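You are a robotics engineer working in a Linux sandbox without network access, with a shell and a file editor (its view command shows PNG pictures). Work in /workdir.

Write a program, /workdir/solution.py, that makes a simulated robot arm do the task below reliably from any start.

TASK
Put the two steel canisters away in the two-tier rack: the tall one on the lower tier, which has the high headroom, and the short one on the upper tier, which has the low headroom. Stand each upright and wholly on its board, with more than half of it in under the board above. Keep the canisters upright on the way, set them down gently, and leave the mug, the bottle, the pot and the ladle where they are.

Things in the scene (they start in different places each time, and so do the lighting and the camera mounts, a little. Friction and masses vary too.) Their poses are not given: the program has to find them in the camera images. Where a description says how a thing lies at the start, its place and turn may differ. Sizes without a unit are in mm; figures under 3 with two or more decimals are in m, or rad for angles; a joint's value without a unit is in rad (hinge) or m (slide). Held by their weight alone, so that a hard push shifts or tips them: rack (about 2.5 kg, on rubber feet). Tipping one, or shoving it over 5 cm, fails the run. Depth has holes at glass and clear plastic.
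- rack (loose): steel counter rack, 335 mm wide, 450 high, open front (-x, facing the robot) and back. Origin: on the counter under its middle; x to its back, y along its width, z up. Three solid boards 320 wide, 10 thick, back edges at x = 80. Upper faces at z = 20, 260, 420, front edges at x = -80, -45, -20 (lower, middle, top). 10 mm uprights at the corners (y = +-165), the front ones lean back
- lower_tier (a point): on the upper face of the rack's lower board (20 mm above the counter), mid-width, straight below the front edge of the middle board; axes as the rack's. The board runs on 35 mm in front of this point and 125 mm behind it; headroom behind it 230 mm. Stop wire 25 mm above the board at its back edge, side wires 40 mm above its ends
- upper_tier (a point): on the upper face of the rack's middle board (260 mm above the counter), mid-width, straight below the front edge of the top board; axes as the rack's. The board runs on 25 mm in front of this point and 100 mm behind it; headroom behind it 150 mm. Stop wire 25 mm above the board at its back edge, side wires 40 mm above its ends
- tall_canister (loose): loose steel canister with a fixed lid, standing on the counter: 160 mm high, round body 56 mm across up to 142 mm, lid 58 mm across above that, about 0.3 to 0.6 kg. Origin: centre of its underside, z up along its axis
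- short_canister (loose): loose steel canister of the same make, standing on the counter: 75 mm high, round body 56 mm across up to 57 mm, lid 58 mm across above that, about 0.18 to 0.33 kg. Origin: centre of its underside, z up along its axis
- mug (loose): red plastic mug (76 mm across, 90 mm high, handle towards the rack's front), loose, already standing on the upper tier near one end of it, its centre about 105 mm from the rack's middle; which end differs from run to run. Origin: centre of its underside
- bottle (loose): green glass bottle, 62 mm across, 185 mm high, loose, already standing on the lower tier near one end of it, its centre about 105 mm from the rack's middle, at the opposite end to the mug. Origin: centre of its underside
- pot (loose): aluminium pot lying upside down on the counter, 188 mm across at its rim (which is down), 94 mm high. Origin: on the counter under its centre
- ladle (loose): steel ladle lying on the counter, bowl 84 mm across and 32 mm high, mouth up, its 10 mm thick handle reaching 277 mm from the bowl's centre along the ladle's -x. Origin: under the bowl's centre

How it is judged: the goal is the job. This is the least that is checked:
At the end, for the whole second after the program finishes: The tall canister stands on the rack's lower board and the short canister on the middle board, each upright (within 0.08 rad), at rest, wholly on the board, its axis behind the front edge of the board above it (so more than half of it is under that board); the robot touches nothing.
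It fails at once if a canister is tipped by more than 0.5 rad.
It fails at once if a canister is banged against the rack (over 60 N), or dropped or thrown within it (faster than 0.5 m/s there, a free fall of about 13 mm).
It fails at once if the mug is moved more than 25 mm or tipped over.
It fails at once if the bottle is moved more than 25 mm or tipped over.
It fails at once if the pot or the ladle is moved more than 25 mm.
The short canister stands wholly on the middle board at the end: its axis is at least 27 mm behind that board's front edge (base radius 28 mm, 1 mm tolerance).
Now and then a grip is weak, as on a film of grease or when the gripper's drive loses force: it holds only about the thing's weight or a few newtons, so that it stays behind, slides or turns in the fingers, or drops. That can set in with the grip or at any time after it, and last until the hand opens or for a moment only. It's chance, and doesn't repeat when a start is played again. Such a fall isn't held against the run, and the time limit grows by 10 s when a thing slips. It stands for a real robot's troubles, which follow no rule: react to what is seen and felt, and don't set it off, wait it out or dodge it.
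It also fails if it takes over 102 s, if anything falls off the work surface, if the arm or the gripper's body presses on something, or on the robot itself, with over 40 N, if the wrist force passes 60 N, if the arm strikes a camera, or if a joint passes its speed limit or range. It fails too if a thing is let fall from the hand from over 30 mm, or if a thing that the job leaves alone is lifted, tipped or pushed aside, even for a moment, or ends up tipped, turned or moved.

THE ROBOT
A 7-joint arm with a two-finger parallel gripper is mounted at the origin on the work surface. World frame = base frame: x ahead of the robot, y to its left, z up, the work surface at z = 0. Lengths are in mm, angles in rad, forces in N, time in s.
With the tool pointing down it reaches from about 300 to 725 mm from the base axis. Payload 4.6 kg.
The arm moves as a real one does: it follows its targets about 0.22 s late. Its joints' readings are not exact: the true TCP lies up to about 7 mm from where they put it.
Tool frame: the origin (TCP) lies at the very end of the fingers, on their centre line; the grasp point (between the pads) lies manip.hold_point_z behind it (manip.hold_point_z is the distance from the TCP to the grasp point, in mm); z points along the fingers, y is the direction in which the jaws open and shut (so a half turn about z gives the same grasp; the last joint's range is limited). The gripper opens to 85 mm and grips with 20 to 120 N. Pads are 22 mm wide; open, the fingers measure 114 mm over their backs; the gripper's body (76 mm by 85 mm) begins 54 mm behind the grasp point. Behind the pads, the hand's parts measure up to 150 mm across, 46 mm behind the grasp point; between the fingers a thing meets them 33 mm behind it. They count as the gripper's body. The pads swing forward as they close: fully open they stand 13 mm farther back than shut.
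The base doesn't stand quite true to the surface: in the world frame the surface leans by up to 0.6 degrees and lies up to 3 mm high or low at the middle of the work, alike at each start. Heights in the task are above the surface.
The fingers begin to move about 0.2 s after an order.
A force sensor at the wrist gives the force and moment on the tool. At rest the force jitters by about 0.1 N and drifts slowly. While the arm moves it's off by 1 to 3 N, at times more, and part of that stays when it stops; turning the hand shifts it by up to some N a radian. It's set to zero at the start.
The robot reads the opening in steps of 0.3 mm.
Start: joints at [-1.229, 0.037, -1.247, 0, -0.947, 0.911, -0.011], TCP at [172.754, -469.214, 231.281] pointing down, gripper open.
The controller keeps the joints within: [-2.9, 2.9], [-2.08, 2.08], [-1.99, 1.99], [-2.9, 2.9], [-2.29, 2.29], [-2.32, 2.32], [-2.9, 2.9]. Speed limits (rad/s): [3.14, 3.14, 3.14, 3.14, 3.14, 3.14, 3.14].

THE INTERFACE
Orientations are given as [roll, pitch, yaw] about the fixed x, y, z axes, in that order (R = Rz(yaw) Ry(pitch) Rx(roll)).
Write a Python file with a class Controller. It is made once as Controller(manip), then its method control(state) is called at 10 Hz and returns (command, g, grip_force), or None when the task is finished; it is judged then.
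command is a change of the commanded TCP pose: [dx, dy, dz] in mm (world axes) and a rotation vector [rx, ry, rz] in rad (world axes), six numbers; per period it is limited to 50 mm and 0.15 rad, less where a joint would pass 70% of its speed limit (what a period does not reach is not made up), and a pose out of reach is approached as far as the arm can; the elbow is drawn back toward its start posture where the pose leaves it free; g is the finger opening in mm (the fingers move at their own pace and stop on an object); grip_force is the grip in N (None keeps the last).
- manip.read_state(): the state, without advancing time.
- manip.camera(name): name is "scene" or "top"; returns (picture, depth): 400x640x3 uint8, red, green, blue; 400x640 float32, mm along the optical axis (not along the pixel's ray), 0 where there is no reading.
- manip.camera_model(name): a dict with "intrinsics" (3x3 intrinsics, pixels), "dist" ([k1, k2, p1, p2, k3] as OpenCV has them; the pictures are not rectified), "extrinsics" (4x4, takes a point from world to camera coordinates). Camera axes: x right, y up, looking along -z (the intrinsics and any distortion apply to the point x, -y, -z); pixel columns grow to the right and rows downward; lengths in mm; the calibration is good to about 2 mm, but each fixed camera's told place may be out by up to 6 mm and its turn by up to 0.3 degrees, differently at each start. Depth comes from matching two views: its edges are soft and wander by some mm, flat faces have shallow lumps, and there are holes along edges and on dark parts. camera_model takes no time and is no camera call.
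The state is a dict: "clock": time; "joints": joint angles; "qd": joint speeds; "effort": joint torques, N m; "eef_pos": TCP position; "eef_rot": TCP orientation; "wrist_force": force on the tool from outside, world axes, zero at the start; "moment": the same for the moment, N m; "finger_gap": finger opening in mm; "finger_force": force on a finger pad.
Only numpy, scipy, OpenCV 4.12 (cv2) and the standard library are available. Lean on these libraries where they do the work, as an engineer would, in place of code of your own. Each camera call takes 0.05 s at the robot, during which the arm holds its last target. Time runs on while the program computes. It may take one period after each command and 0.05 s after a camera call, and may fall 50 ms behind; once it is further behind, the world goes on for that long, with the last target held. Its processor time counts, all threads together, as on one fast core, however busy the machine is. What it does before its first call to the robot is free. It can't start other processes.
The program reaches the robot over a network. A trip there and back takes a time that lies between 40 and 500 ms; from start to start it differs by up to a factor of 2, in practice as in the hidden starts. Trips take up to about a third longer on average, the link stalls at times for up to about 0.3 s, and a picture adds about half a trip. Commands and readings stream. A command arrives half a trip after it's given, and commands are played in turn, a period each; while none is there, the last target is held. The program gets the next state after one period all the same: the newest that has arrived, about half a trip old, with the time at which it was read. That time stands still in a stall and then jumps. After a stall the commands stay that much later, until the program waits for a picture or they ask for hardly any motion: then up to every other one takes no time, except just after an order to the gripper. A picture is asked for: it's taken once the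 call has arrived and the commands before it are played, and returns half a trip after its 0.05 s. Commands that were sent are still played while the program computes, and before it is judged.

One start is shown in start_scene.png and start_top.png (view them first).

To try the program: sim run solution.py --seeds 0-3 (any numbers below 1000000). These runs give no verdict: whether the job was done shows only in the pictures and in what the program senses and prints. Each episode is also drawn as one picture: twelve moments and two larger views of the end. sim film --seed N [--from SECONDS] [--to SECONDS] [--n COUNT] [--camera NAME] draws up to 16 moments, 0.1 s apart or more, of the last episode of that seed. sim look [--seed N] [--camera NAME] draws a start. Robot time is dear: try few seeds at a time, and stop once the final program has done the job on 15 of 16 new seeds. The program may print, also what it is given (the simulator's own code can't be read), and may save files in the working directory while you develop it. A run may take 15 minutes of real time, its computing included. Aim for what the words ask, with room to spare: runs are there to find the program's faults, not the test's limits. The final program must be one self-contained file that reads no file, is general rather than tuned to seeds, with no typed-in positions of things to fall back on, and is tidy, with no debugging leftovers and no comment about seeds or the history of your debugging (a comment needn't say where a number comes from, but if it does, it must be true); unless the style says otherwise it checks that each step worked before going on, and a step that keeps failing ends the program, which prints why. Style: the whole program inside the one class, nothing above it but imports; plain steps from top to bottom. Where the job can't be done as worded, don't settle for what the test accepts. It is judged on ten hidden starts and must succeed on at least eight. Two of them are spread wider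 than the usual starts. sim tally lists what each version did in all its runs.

View /workdir/start_scene.png

View /workdir/start_top.png

```bash
cd /workdir; ls -la; sim --help; sim run --help; sim look --help; sim film --help; nproc; python3 -c "import matplotlib; print(matplotlib.__version__)"; python3 --version
```

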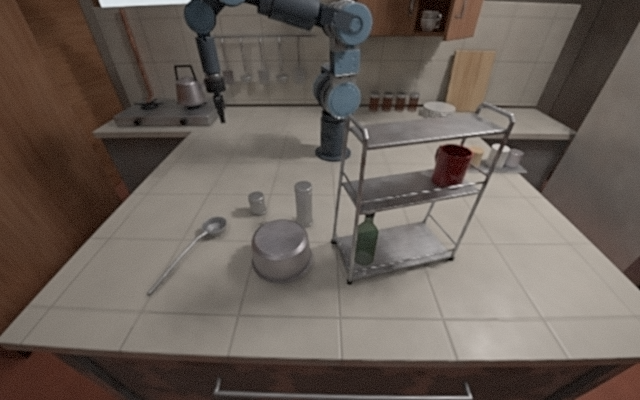

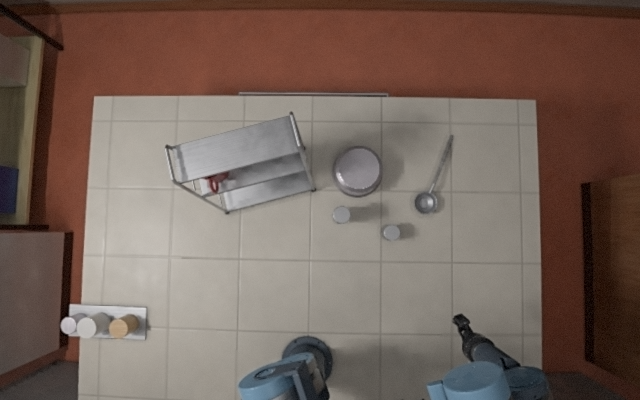

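```text
total 668
drwxr-xr-x  3 agent agent   4096 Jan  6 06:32 .
drwxr-xr-x 23 root  root    4096 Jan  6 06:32 ..
drwxr-xr-x  2 agent agent   4096 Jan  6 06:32 pics
-rw-r--r--  1 agent agent 358574 Jan  1  1970 start_scene.png
-rw-r--r--  1 agent agent 311175 Jan  1  1970 start_top.png
usage: sim [-h] {run,look,film,tally} ...

positional arguments:
  {run,look,film,tally}

options:
  -h, --help            show this help message and exit
usage: sim run [-h] [--seeds SEEDS] [--film] program

positional arguments:
  program

options:
  -h, --help     show this help message and exit
  --seeds SEEDS
  --film
usage: sim look [-h] [--seed SEED] [--camera CAMERA]

options:
  -h, --help       show this help message and exit
  --seed SEED
  --camera CAMERA
usage: sim film [-h] [--seed SEED] [--from START] [--to STOP] [--n N]
                [--camera CAMERA]

options:
  -h, --help       show this help message and exit
  --seed SEED
  --from START
  --to STOP
  --n N
  --camera CAMERA
4
Python 3.13.15
Traceback (most recent call last):
  File "<string>", line 1, in <module>
    import matplotlib; print(matplotlib.__version__)
    ^^^^^^^^^^^^^^^^^
ModuleNotFoundError: No module named 'matplotlib'
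```

```bash
cd /workdir; mkdir -p data; cat > grab.py <<'E'
import numpy as np, pickle, time, os
class Controller:
    def __init__(s, manip):
        s.m=manip
        print([a for a in dir(manip) if not a.startswith('_')], manip.hold_point_z)
    def control(s, st):
        d={'state':st}
        for c in ('scene','top'):
            d[c]=[s.m.camera(c) for _ in range(2)]
            d[c+'_model']=s.m.camera_model(c)
            print(s.m.read_state()['clock'])
        n=len(os.listdir('/workdir/data'))
        if n==0: print(st, d['scene_model'], d['top_model'])
        pickle.dump(d,open('/workdir/data/%d_%d.pkl'%(n,os.getpid()),'wb'))
        return None
E
sim run grab.py --seeds 0-7; ls data pics
```

```text
seed 0: ran (2.93 s)
  peaks (forces smoothed over 0.04 s; joint_speed as a share of its limit): {'wrist_N': 0.02, 'joint_speed': 0.0}
  printed:
    ['Unreachable', 'camera', 'camera_model', 'hold_point_z', 'read_state'] 18.700000000000003
    0.7
    1.5083
    {'clock': 0.0, 'joints': array([-1.22930639e+00,  3.71778089e-02, -1.24720060e+00,  5.97730710e-05,
           -9.47188321e-01,  9.10682316e-01, -1.12894134e-02]), 'qd': array([-1.27894763e-03, -5.64770058e-04, -1.39590718e-03, -1.11339859e-05,
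            9.12266539e-04,  1.87749930e-03,  1.27268152e-04]), 'effort': array([ 7.26338167e-02, -5.02940057e+01,  4.82323099e+01, -2.39060900e+00,
            5.27383181e+00,  2.84366526e-02,  2.38814508e-02]), 'eef_pos': array([ 172.71296056, -469.02406117,  231.02361388]), 'eef_rot': array([-3.14152793e+00,  6.55705240e-04, -1.21803395e+00]), 'wrist_force': array([0., 0., 0.]), 'moment': array([-0.00301075, -0.00194746, -0.00452864]), 'finger_force': 0.0, 'finger_gap': 85.43999999999998} {'intrinsics': array([[265.40896432,   0.        , 315.64297639],
           [  0.        , 265.40896432, 197.53398851],
           [  0.        ,   0.        ,   1.        ]]), 'dist': array([-0.03360157,  0.        ,  0.        ,  0.        ,  0.        ]), 'extrinsics': array([[ 5.38738657e-03,  9.99910305e-01,  1.22620533e-02,
             5.30972864e+01],
           [-6.46001942e-01, -5.88005138e-03,  7.63313118e-01,
             2.54855793e+02],
           [ 7.63316754e-01, -1.20335731e-02,  6.45912321e-01,
            -1.34760245e+03],
           [ 0.00000000e+00,  0.00000000e+00,  0.00000000e+00,
             1.00000000e+00]])} {'intrinsics': array([[372.21478632,   0.        , 322.74660018],
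           [  0.        , 372.21478632, 196.17796856],
           [  0.        ,   0.        ,   1.        ]]), 'dist': array([-0.05222645,  0.        ,  0.        ,  0.        ,  0.        ]), 'extrinsics': array([[-7.34743687e-03, -9.99964732e-01, -4.06805827e-03,
            -6.75082451e+01],
           [ 9.94999677e-01, -7.71606523e-03,  9.95796434e-02,
            -6.14157162e+02],
           [-9.96075209e-02, -3.31606152e-03,  9.95021279e-01,
            -1.27874304e+03],
           [ 0.00000000e+00,  0.00000000e+00,  0.00000000e+00,
             1.00000000e+00]])}
seed 1: ran (3.49 s)
  peaks (forces smoothed over 0.04 s; joint_speed as a share of its limit): {'wrist_N': 0.02, 'joint_speed': 0.0}
  printed:
    ['Unreachable', 'camera', 'camera_model', 'hold_point_z', 'read_state'] 18.700000000000003
    0.95
    2.025
seed 2: ran (3.08 s)
  peaks (forces smoothed over 0.04 s; joint_speed as a share of its limit): {'wrist_N': 0.02, 'joint_speed': 0.0}
  printed:
    ['Unreachable', 'camera', 'camera_model', 'hold_point_z', 'read_state'] 18.700000000000003
    0.7667
    1.6167
seed 3: ran (3.41 s)
  peaks (forces smoothed over 0.04 s; joint_speed as a share of its limit): {'wrist_N': 0.02, 'joint_speed': 0.0}
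  printed:
    ['Unreachable', 'camera', 'camera_model', 'hold_point_z', 'read_state'] 18.700000000000003
    0.8833
    1.9333
seed 4: ran (2.71 s)
  peaks (forces smoothed over 0.04 s; joint_speed as a share of its limit): {'wrist_N': 0.02, 'joint_speed': 0.0}
  printed:
    ['Unreachable', 'camera', 'camera_model', 'hold_point_z', 'read_state'] 18.700000000000003
    0.5833
    1.275
seed 5: ran (3.75 s)
  peaks (forces smoothed over 0.04 s; joint_speed as a share of its limit): {'wrist_N': 0.02, 'joint_speed': 0.0}
  printed:
    ['Unreachable', 'camera', 'camera_model', 'hold_point_z', 'read_state'] 18.700000000000003
    1.0833
    2.25
seed 6: ran (3.43 s)
  peaks (forces smoothed over 0.04 s; joint_speed as a share of its limit): {'wrist_N': 0.02, 'joint_speed': 0.0}
  printed:
    ['Unreachable', 'camera', 'camera_model', 'hold_point_z', 'read_state'] 18.700000000000003
    0.8333
    1.9917
seed 7: ran (2.95 s)
  peaks (forces smoothed over 0.04 s; joint_speed as a share of its limit): {'wrist_N': 0.02, 'joint_speed': 0.0}
  printed:
    ['Unreachable', 'camera', 'camera_model', 'hold_point_z', 'read_state'] 18.700000000000003
    0.7167
    1.525
8 run
data:
0_867.pkl
1_868.pkl
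2_870.pkl
3_866.pkl
4_1618.pkl
5_1627.pkl
6_1621.pkl
7_1624.pkl

pics:
```

```bash
cd /workdir; cat > view.py <<'E'
import numpy as np,cv2,pickle,glob
fs=sorted(glob.glob('data/*.pkl'))
def cloud(depth,m):
    v,u=np.mgrid[:400,:640]
    n=cv2.undistortPoints(np.stack([u,v],-1).reshape(-1,1,2).astype(np.float64),m['intrinsics'],m['dist']).reshape(400,640,2)
    p=np.stack([n[...,0]*depth,-n[...,1]*depth,-depth],-1)
    T=np.linalg.inv(m['extrinsics'])
    return p@T[:3,:3].T+T[:3,3]
if __name__=='__main__':
    ims=[];
    for f in fs:
        d=pickle.load(open(f,'rb'))
        ims.append(np.hstack([d['top'][0][0][50:330,100:540],d['scene'][0][0][60:340,100:540]]))
        print(np.linalg.inv(d['top_model']['extrinsics'])[:3,3],np.linalg.inv(d['scene_model']['extrinsics'])[:3,3])
    cv2.imwrite('all.png',np.vstack([np.hstack(ims[i:i+2]) for i in range(0,8,2)])[...,::-1])
    d=pickle.load(open(fs[0],'rb'))
    rows=[]
    for c in('top','scene'):
        im,de=d[c][0]
        P=cloud(de,d[c+'_model'])
        h=cv2.applyColorMap(np.clip((P[...,2]+20)/480*255,0,255).astype(np.uint8),cv2.COLORMAP_TURBO);h[de==0]=0
        rows.append(np.hstack([im[70:320,130:530,::-1],h[70:320,130:530]]))
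    cv2.imwrite('d.png',cv2.resize(np.vstack(rows),None,fx=2.3,fy=2.3,interpolation=cv2.INTER_NEAREST))
E
python3 view.py
```

View /workdir/all.png

View /workdir/d.png

```text
[ 483.21774123  -76.48513155 1333.25945419] [1192.99881125  -67.81043132  675.24717626]
[ 477.28237607  -49.11628903 1359.82521592] [1212.23100383  -61.56781692  660.95082682]
[ 490.31649839  -65.9194984  1360.56505872] [1211.46140316  -77.01594353  662.137053  ]
[ 465.82453481  -66.03957538 1354.4751224 ] [1195.58703831  -88.99321813  636.73028612]
[ 466.89846664  -79.16258487 1357.77951995] [1209.03125802  -51.93139197  661.94107255]
[ 462.53540695  -75.37050977 1338.45234657] [1187.03925833  -84.75689496  636.14018961]
[ 475.73016553  -54.14283165 1345.55516123] [1199.25479295  -79.93008637  661.01419968]
[ 502.90883783  -80.15420376 1347.66279126] [1194.6213756   -73.5640556   667.74482993]
```

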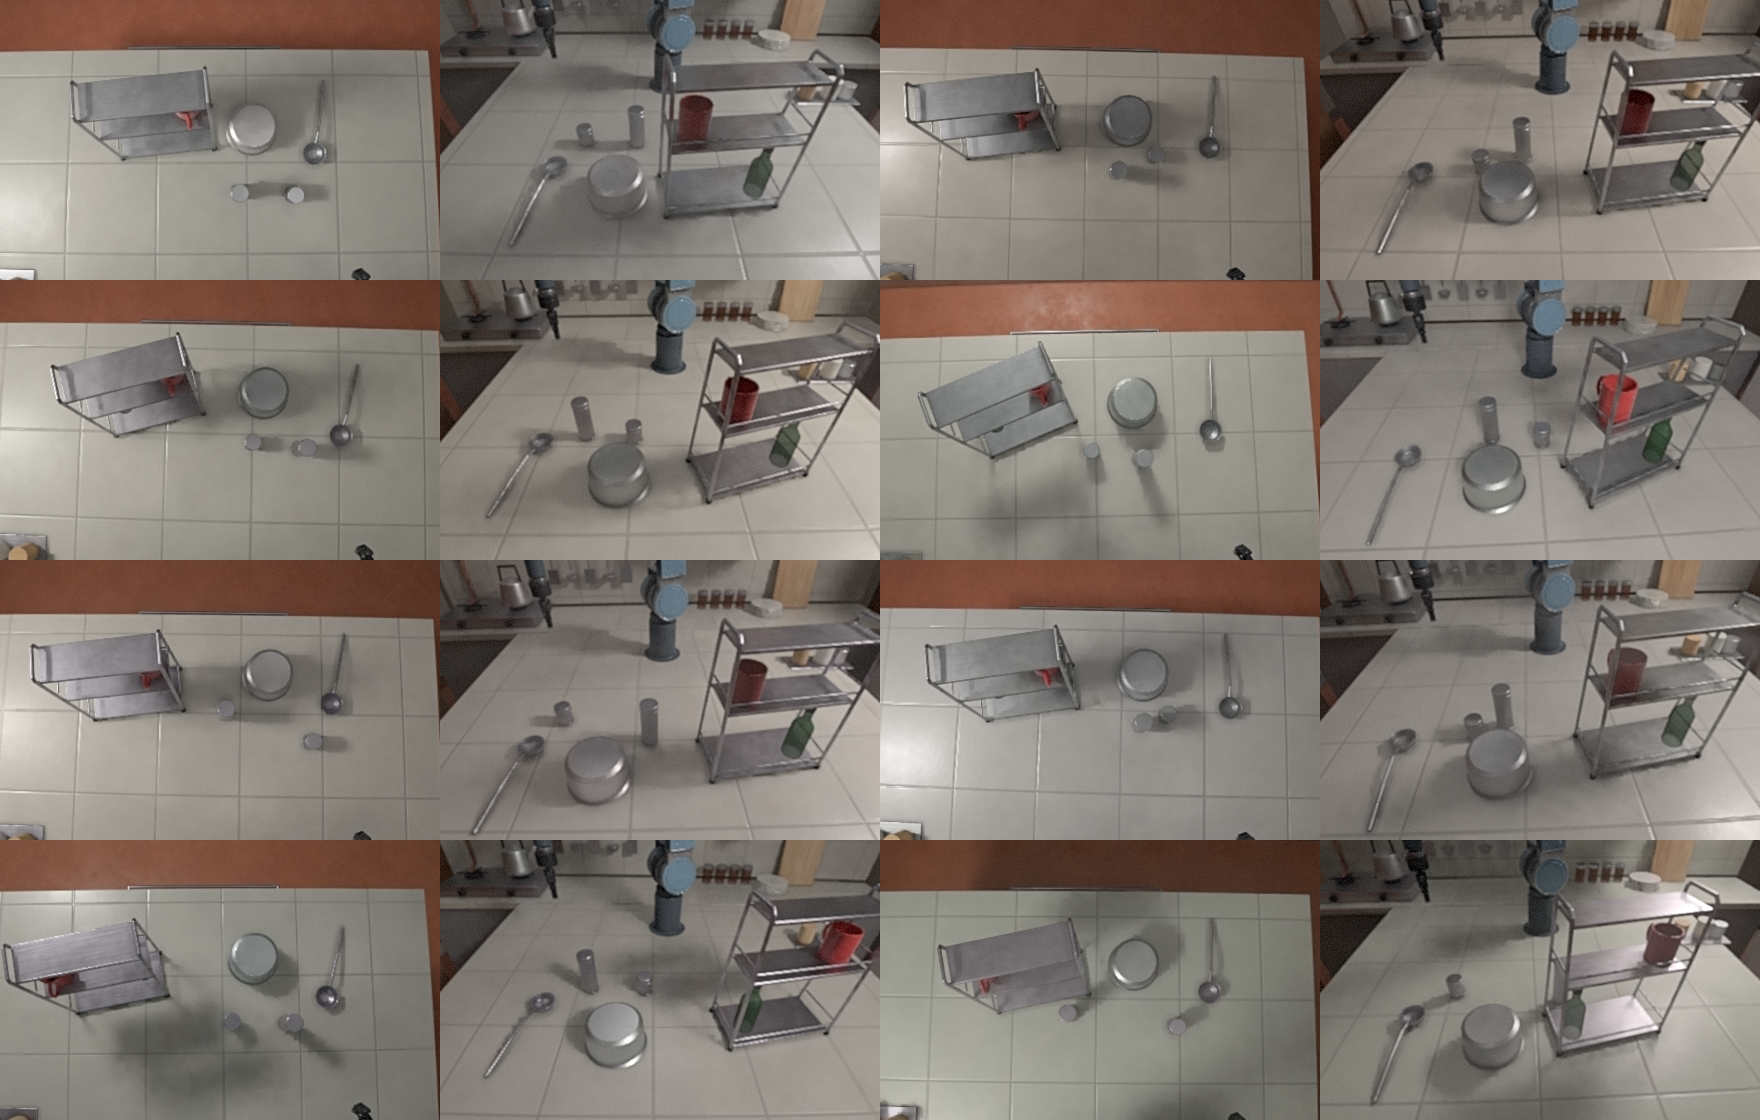

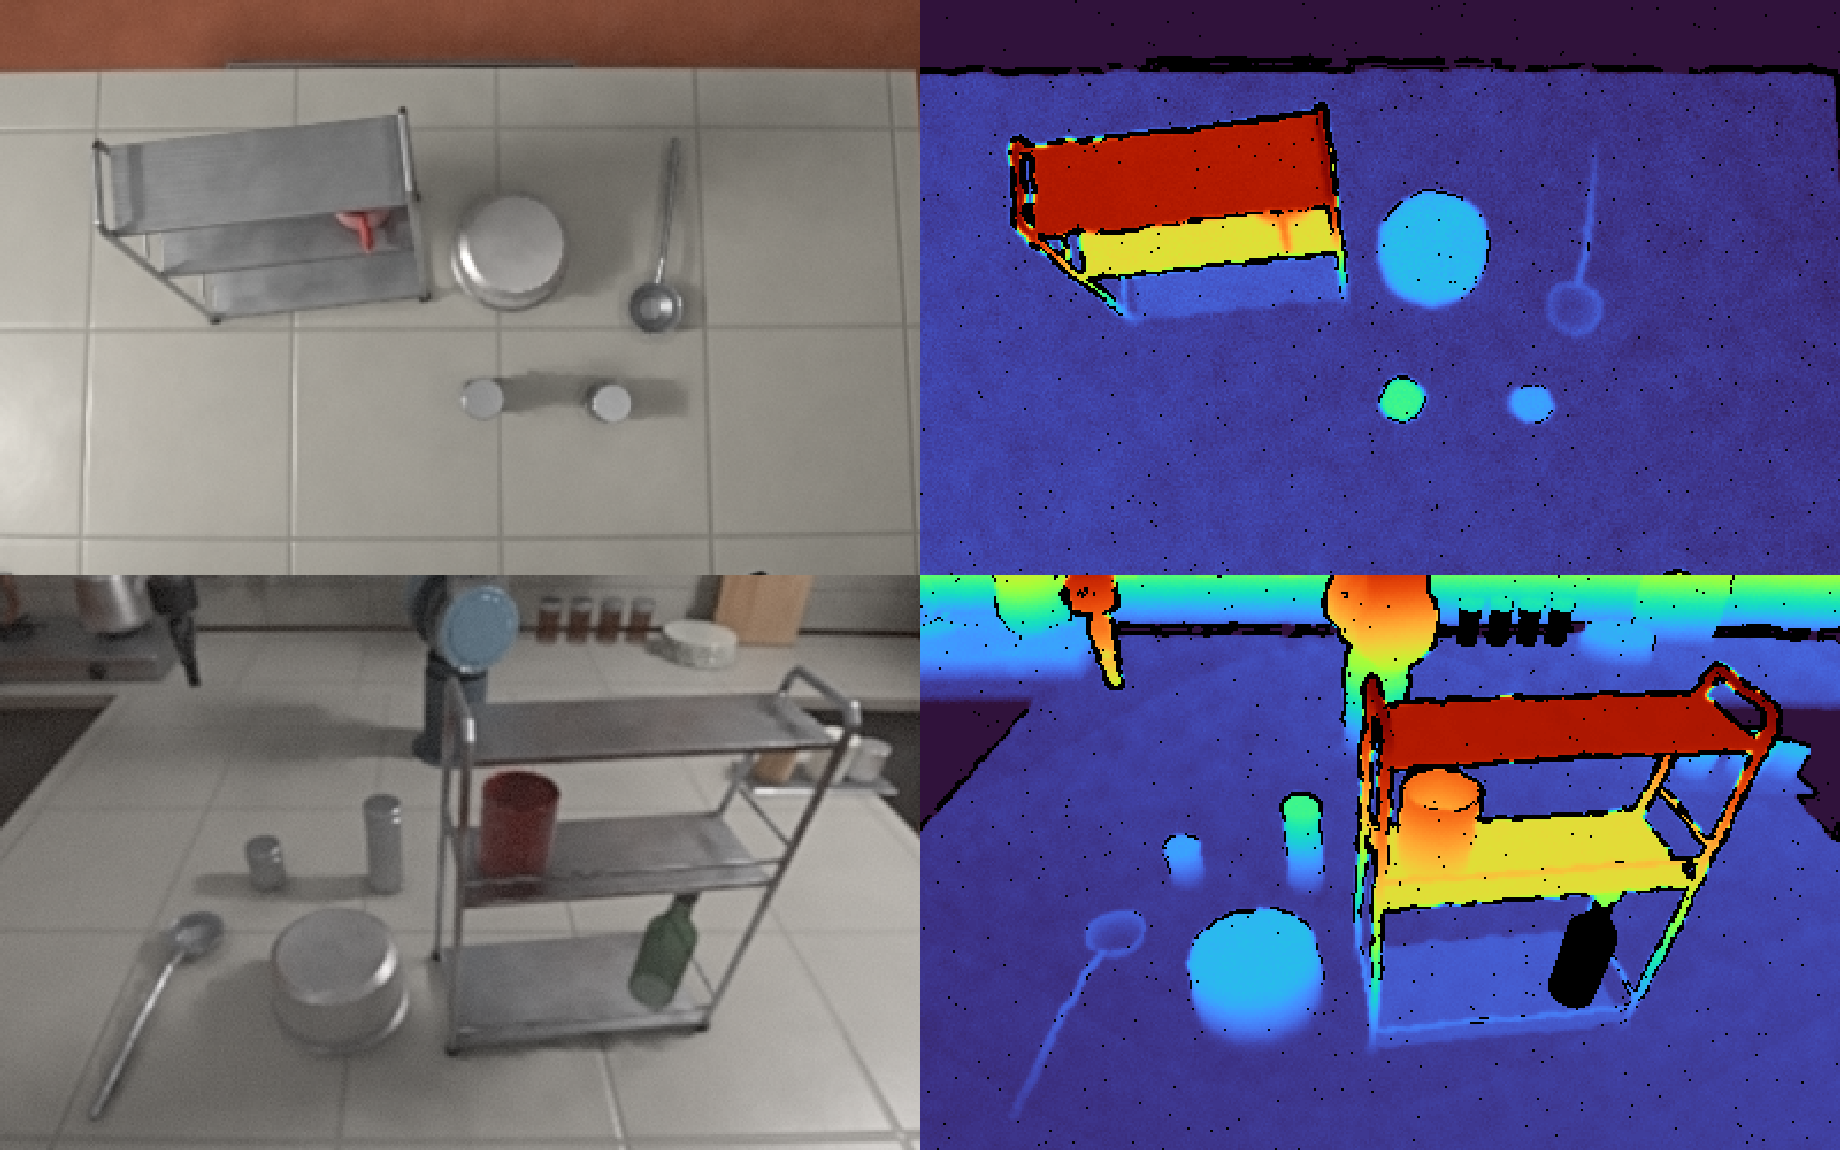

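```bash
cd /workdir; mkdir -p log; cat > probe.py <<'E'
import numpy as np, pickle
from scipy.spatial.transform import Rotation as R
def ori(psi,th):
    return R.from_euler('xyz',[np.pi,-(np.pi/2-th),psi])
class Controller:
    def __init__(s, manip):
        s.m=manip; s.g=s.run(); s.log=[]; s.pics=[]; s.gap=85
    def control(s, st):
        s.st=st
        c=next(s.g,None)
        s.log.append((st,c))
        if c is None: pickle.dump((s.log,s.pics),open('/workdir/log/probe.pkl','wb'))
        return c
    def move(s,p,r,n):
        dp=np.array(p)-s.p; dr=(r*s.r.inv()).as_rotvec()
        u=np.linspace(0,1,n+1); u=np.diff(u*u*(3-2*u))
        for k in u: yield (np.r_[dp*k,dr*k],s.gap,40)
        s.p=np.array(p,float); s.r=r
        for k in range(6): yield (np.zeros(6),s.gap,40)
        print(round(s.st['clock'],1),s.st['joints'].round(2),(s.st['eef_pos']-s.p).round(1),(R.from_euler('xyz',s.st['eef_rot'])*r.inv()).magnitude().round(3),s.st['wrist_force'].round(1))
    def snap(s):
        s.pics.append((s.m.read_state(),{c:(s.m.camera(c),s.m.camera_model(c)) for c in('top','scene')}))
    def run(s):
        s.p=s.st['eef_pos'].copy(); s.r=R.from_euler('xyz',s.st['eef_rot'])
        d=np.radians
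        yield from s.move([300,-400,300],ori(-.9,d(30)),25); s.snap()
        yield from s.move([420,-150,250],ori(-.35,d(30)),20); s.snap()
        yield from s.move([420,-150,250],ori(.35,d(30)),20); s.snap()
        yield from s.move([420,-150,250],ori(-1.,d(30)),25)
        yield from s.move([330,-330,80],ori(-.78,d(30)),25); s.snap()
        s.gap=57
        yield from s.move([280,-280,65],ori(-.78,d(30)),15); s.snap()
        yield from s.move([380,-400,300],ori(-.3,d(20)),25)
E
sim run probe.py --seeds 0; ls pics
```

```text
seed 0: stopped at 3.10 s: the program stopped with an error, or used up its computing time (3.1 s)
  peaks (forces smoothed over 0.04 s; joint_speed as a share of its limit): {'wrist_N': 0.21, 'joint_speed': 0.54}
  printed:
    Traceback (most recent call last):
      File "/workdir/probe.py", line 10, in control
        c=next(s.g,None)
      File "/workdir/probe.py", line 26, in run
        yield from s.move([300,-400,300],ori(-.9,d(30)),25); s.snap()
        ^^^^^^^^^^^^^^^^^^^^^^^^^^^^^^^^^^^^^^^^^^^^^^^^^^^
      File "/workdir/probe.py", line 20, in move
        print(round(s.st['clock'],1),s.st['joints'].round(2),(s.st['eef_pos']-s.p).round(1),(R.from_euler('xyz',s.st['eef_rot'])*r.inv()).magnitude().round(3),s.st['wrist_force'].round(1))
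                                                                                            ^^^^^^^^^^^^^^^^^^^^^^^^^^^^^^^^^^^^^^^^^^^^^^^^^^^^^^^^^^^^^^^
    AttributeError: 'float' object has no attribute 'round'
seed 0 drawn, picture: /workdir/pics/film_9_0.png
1 run
film_9_0.png
```

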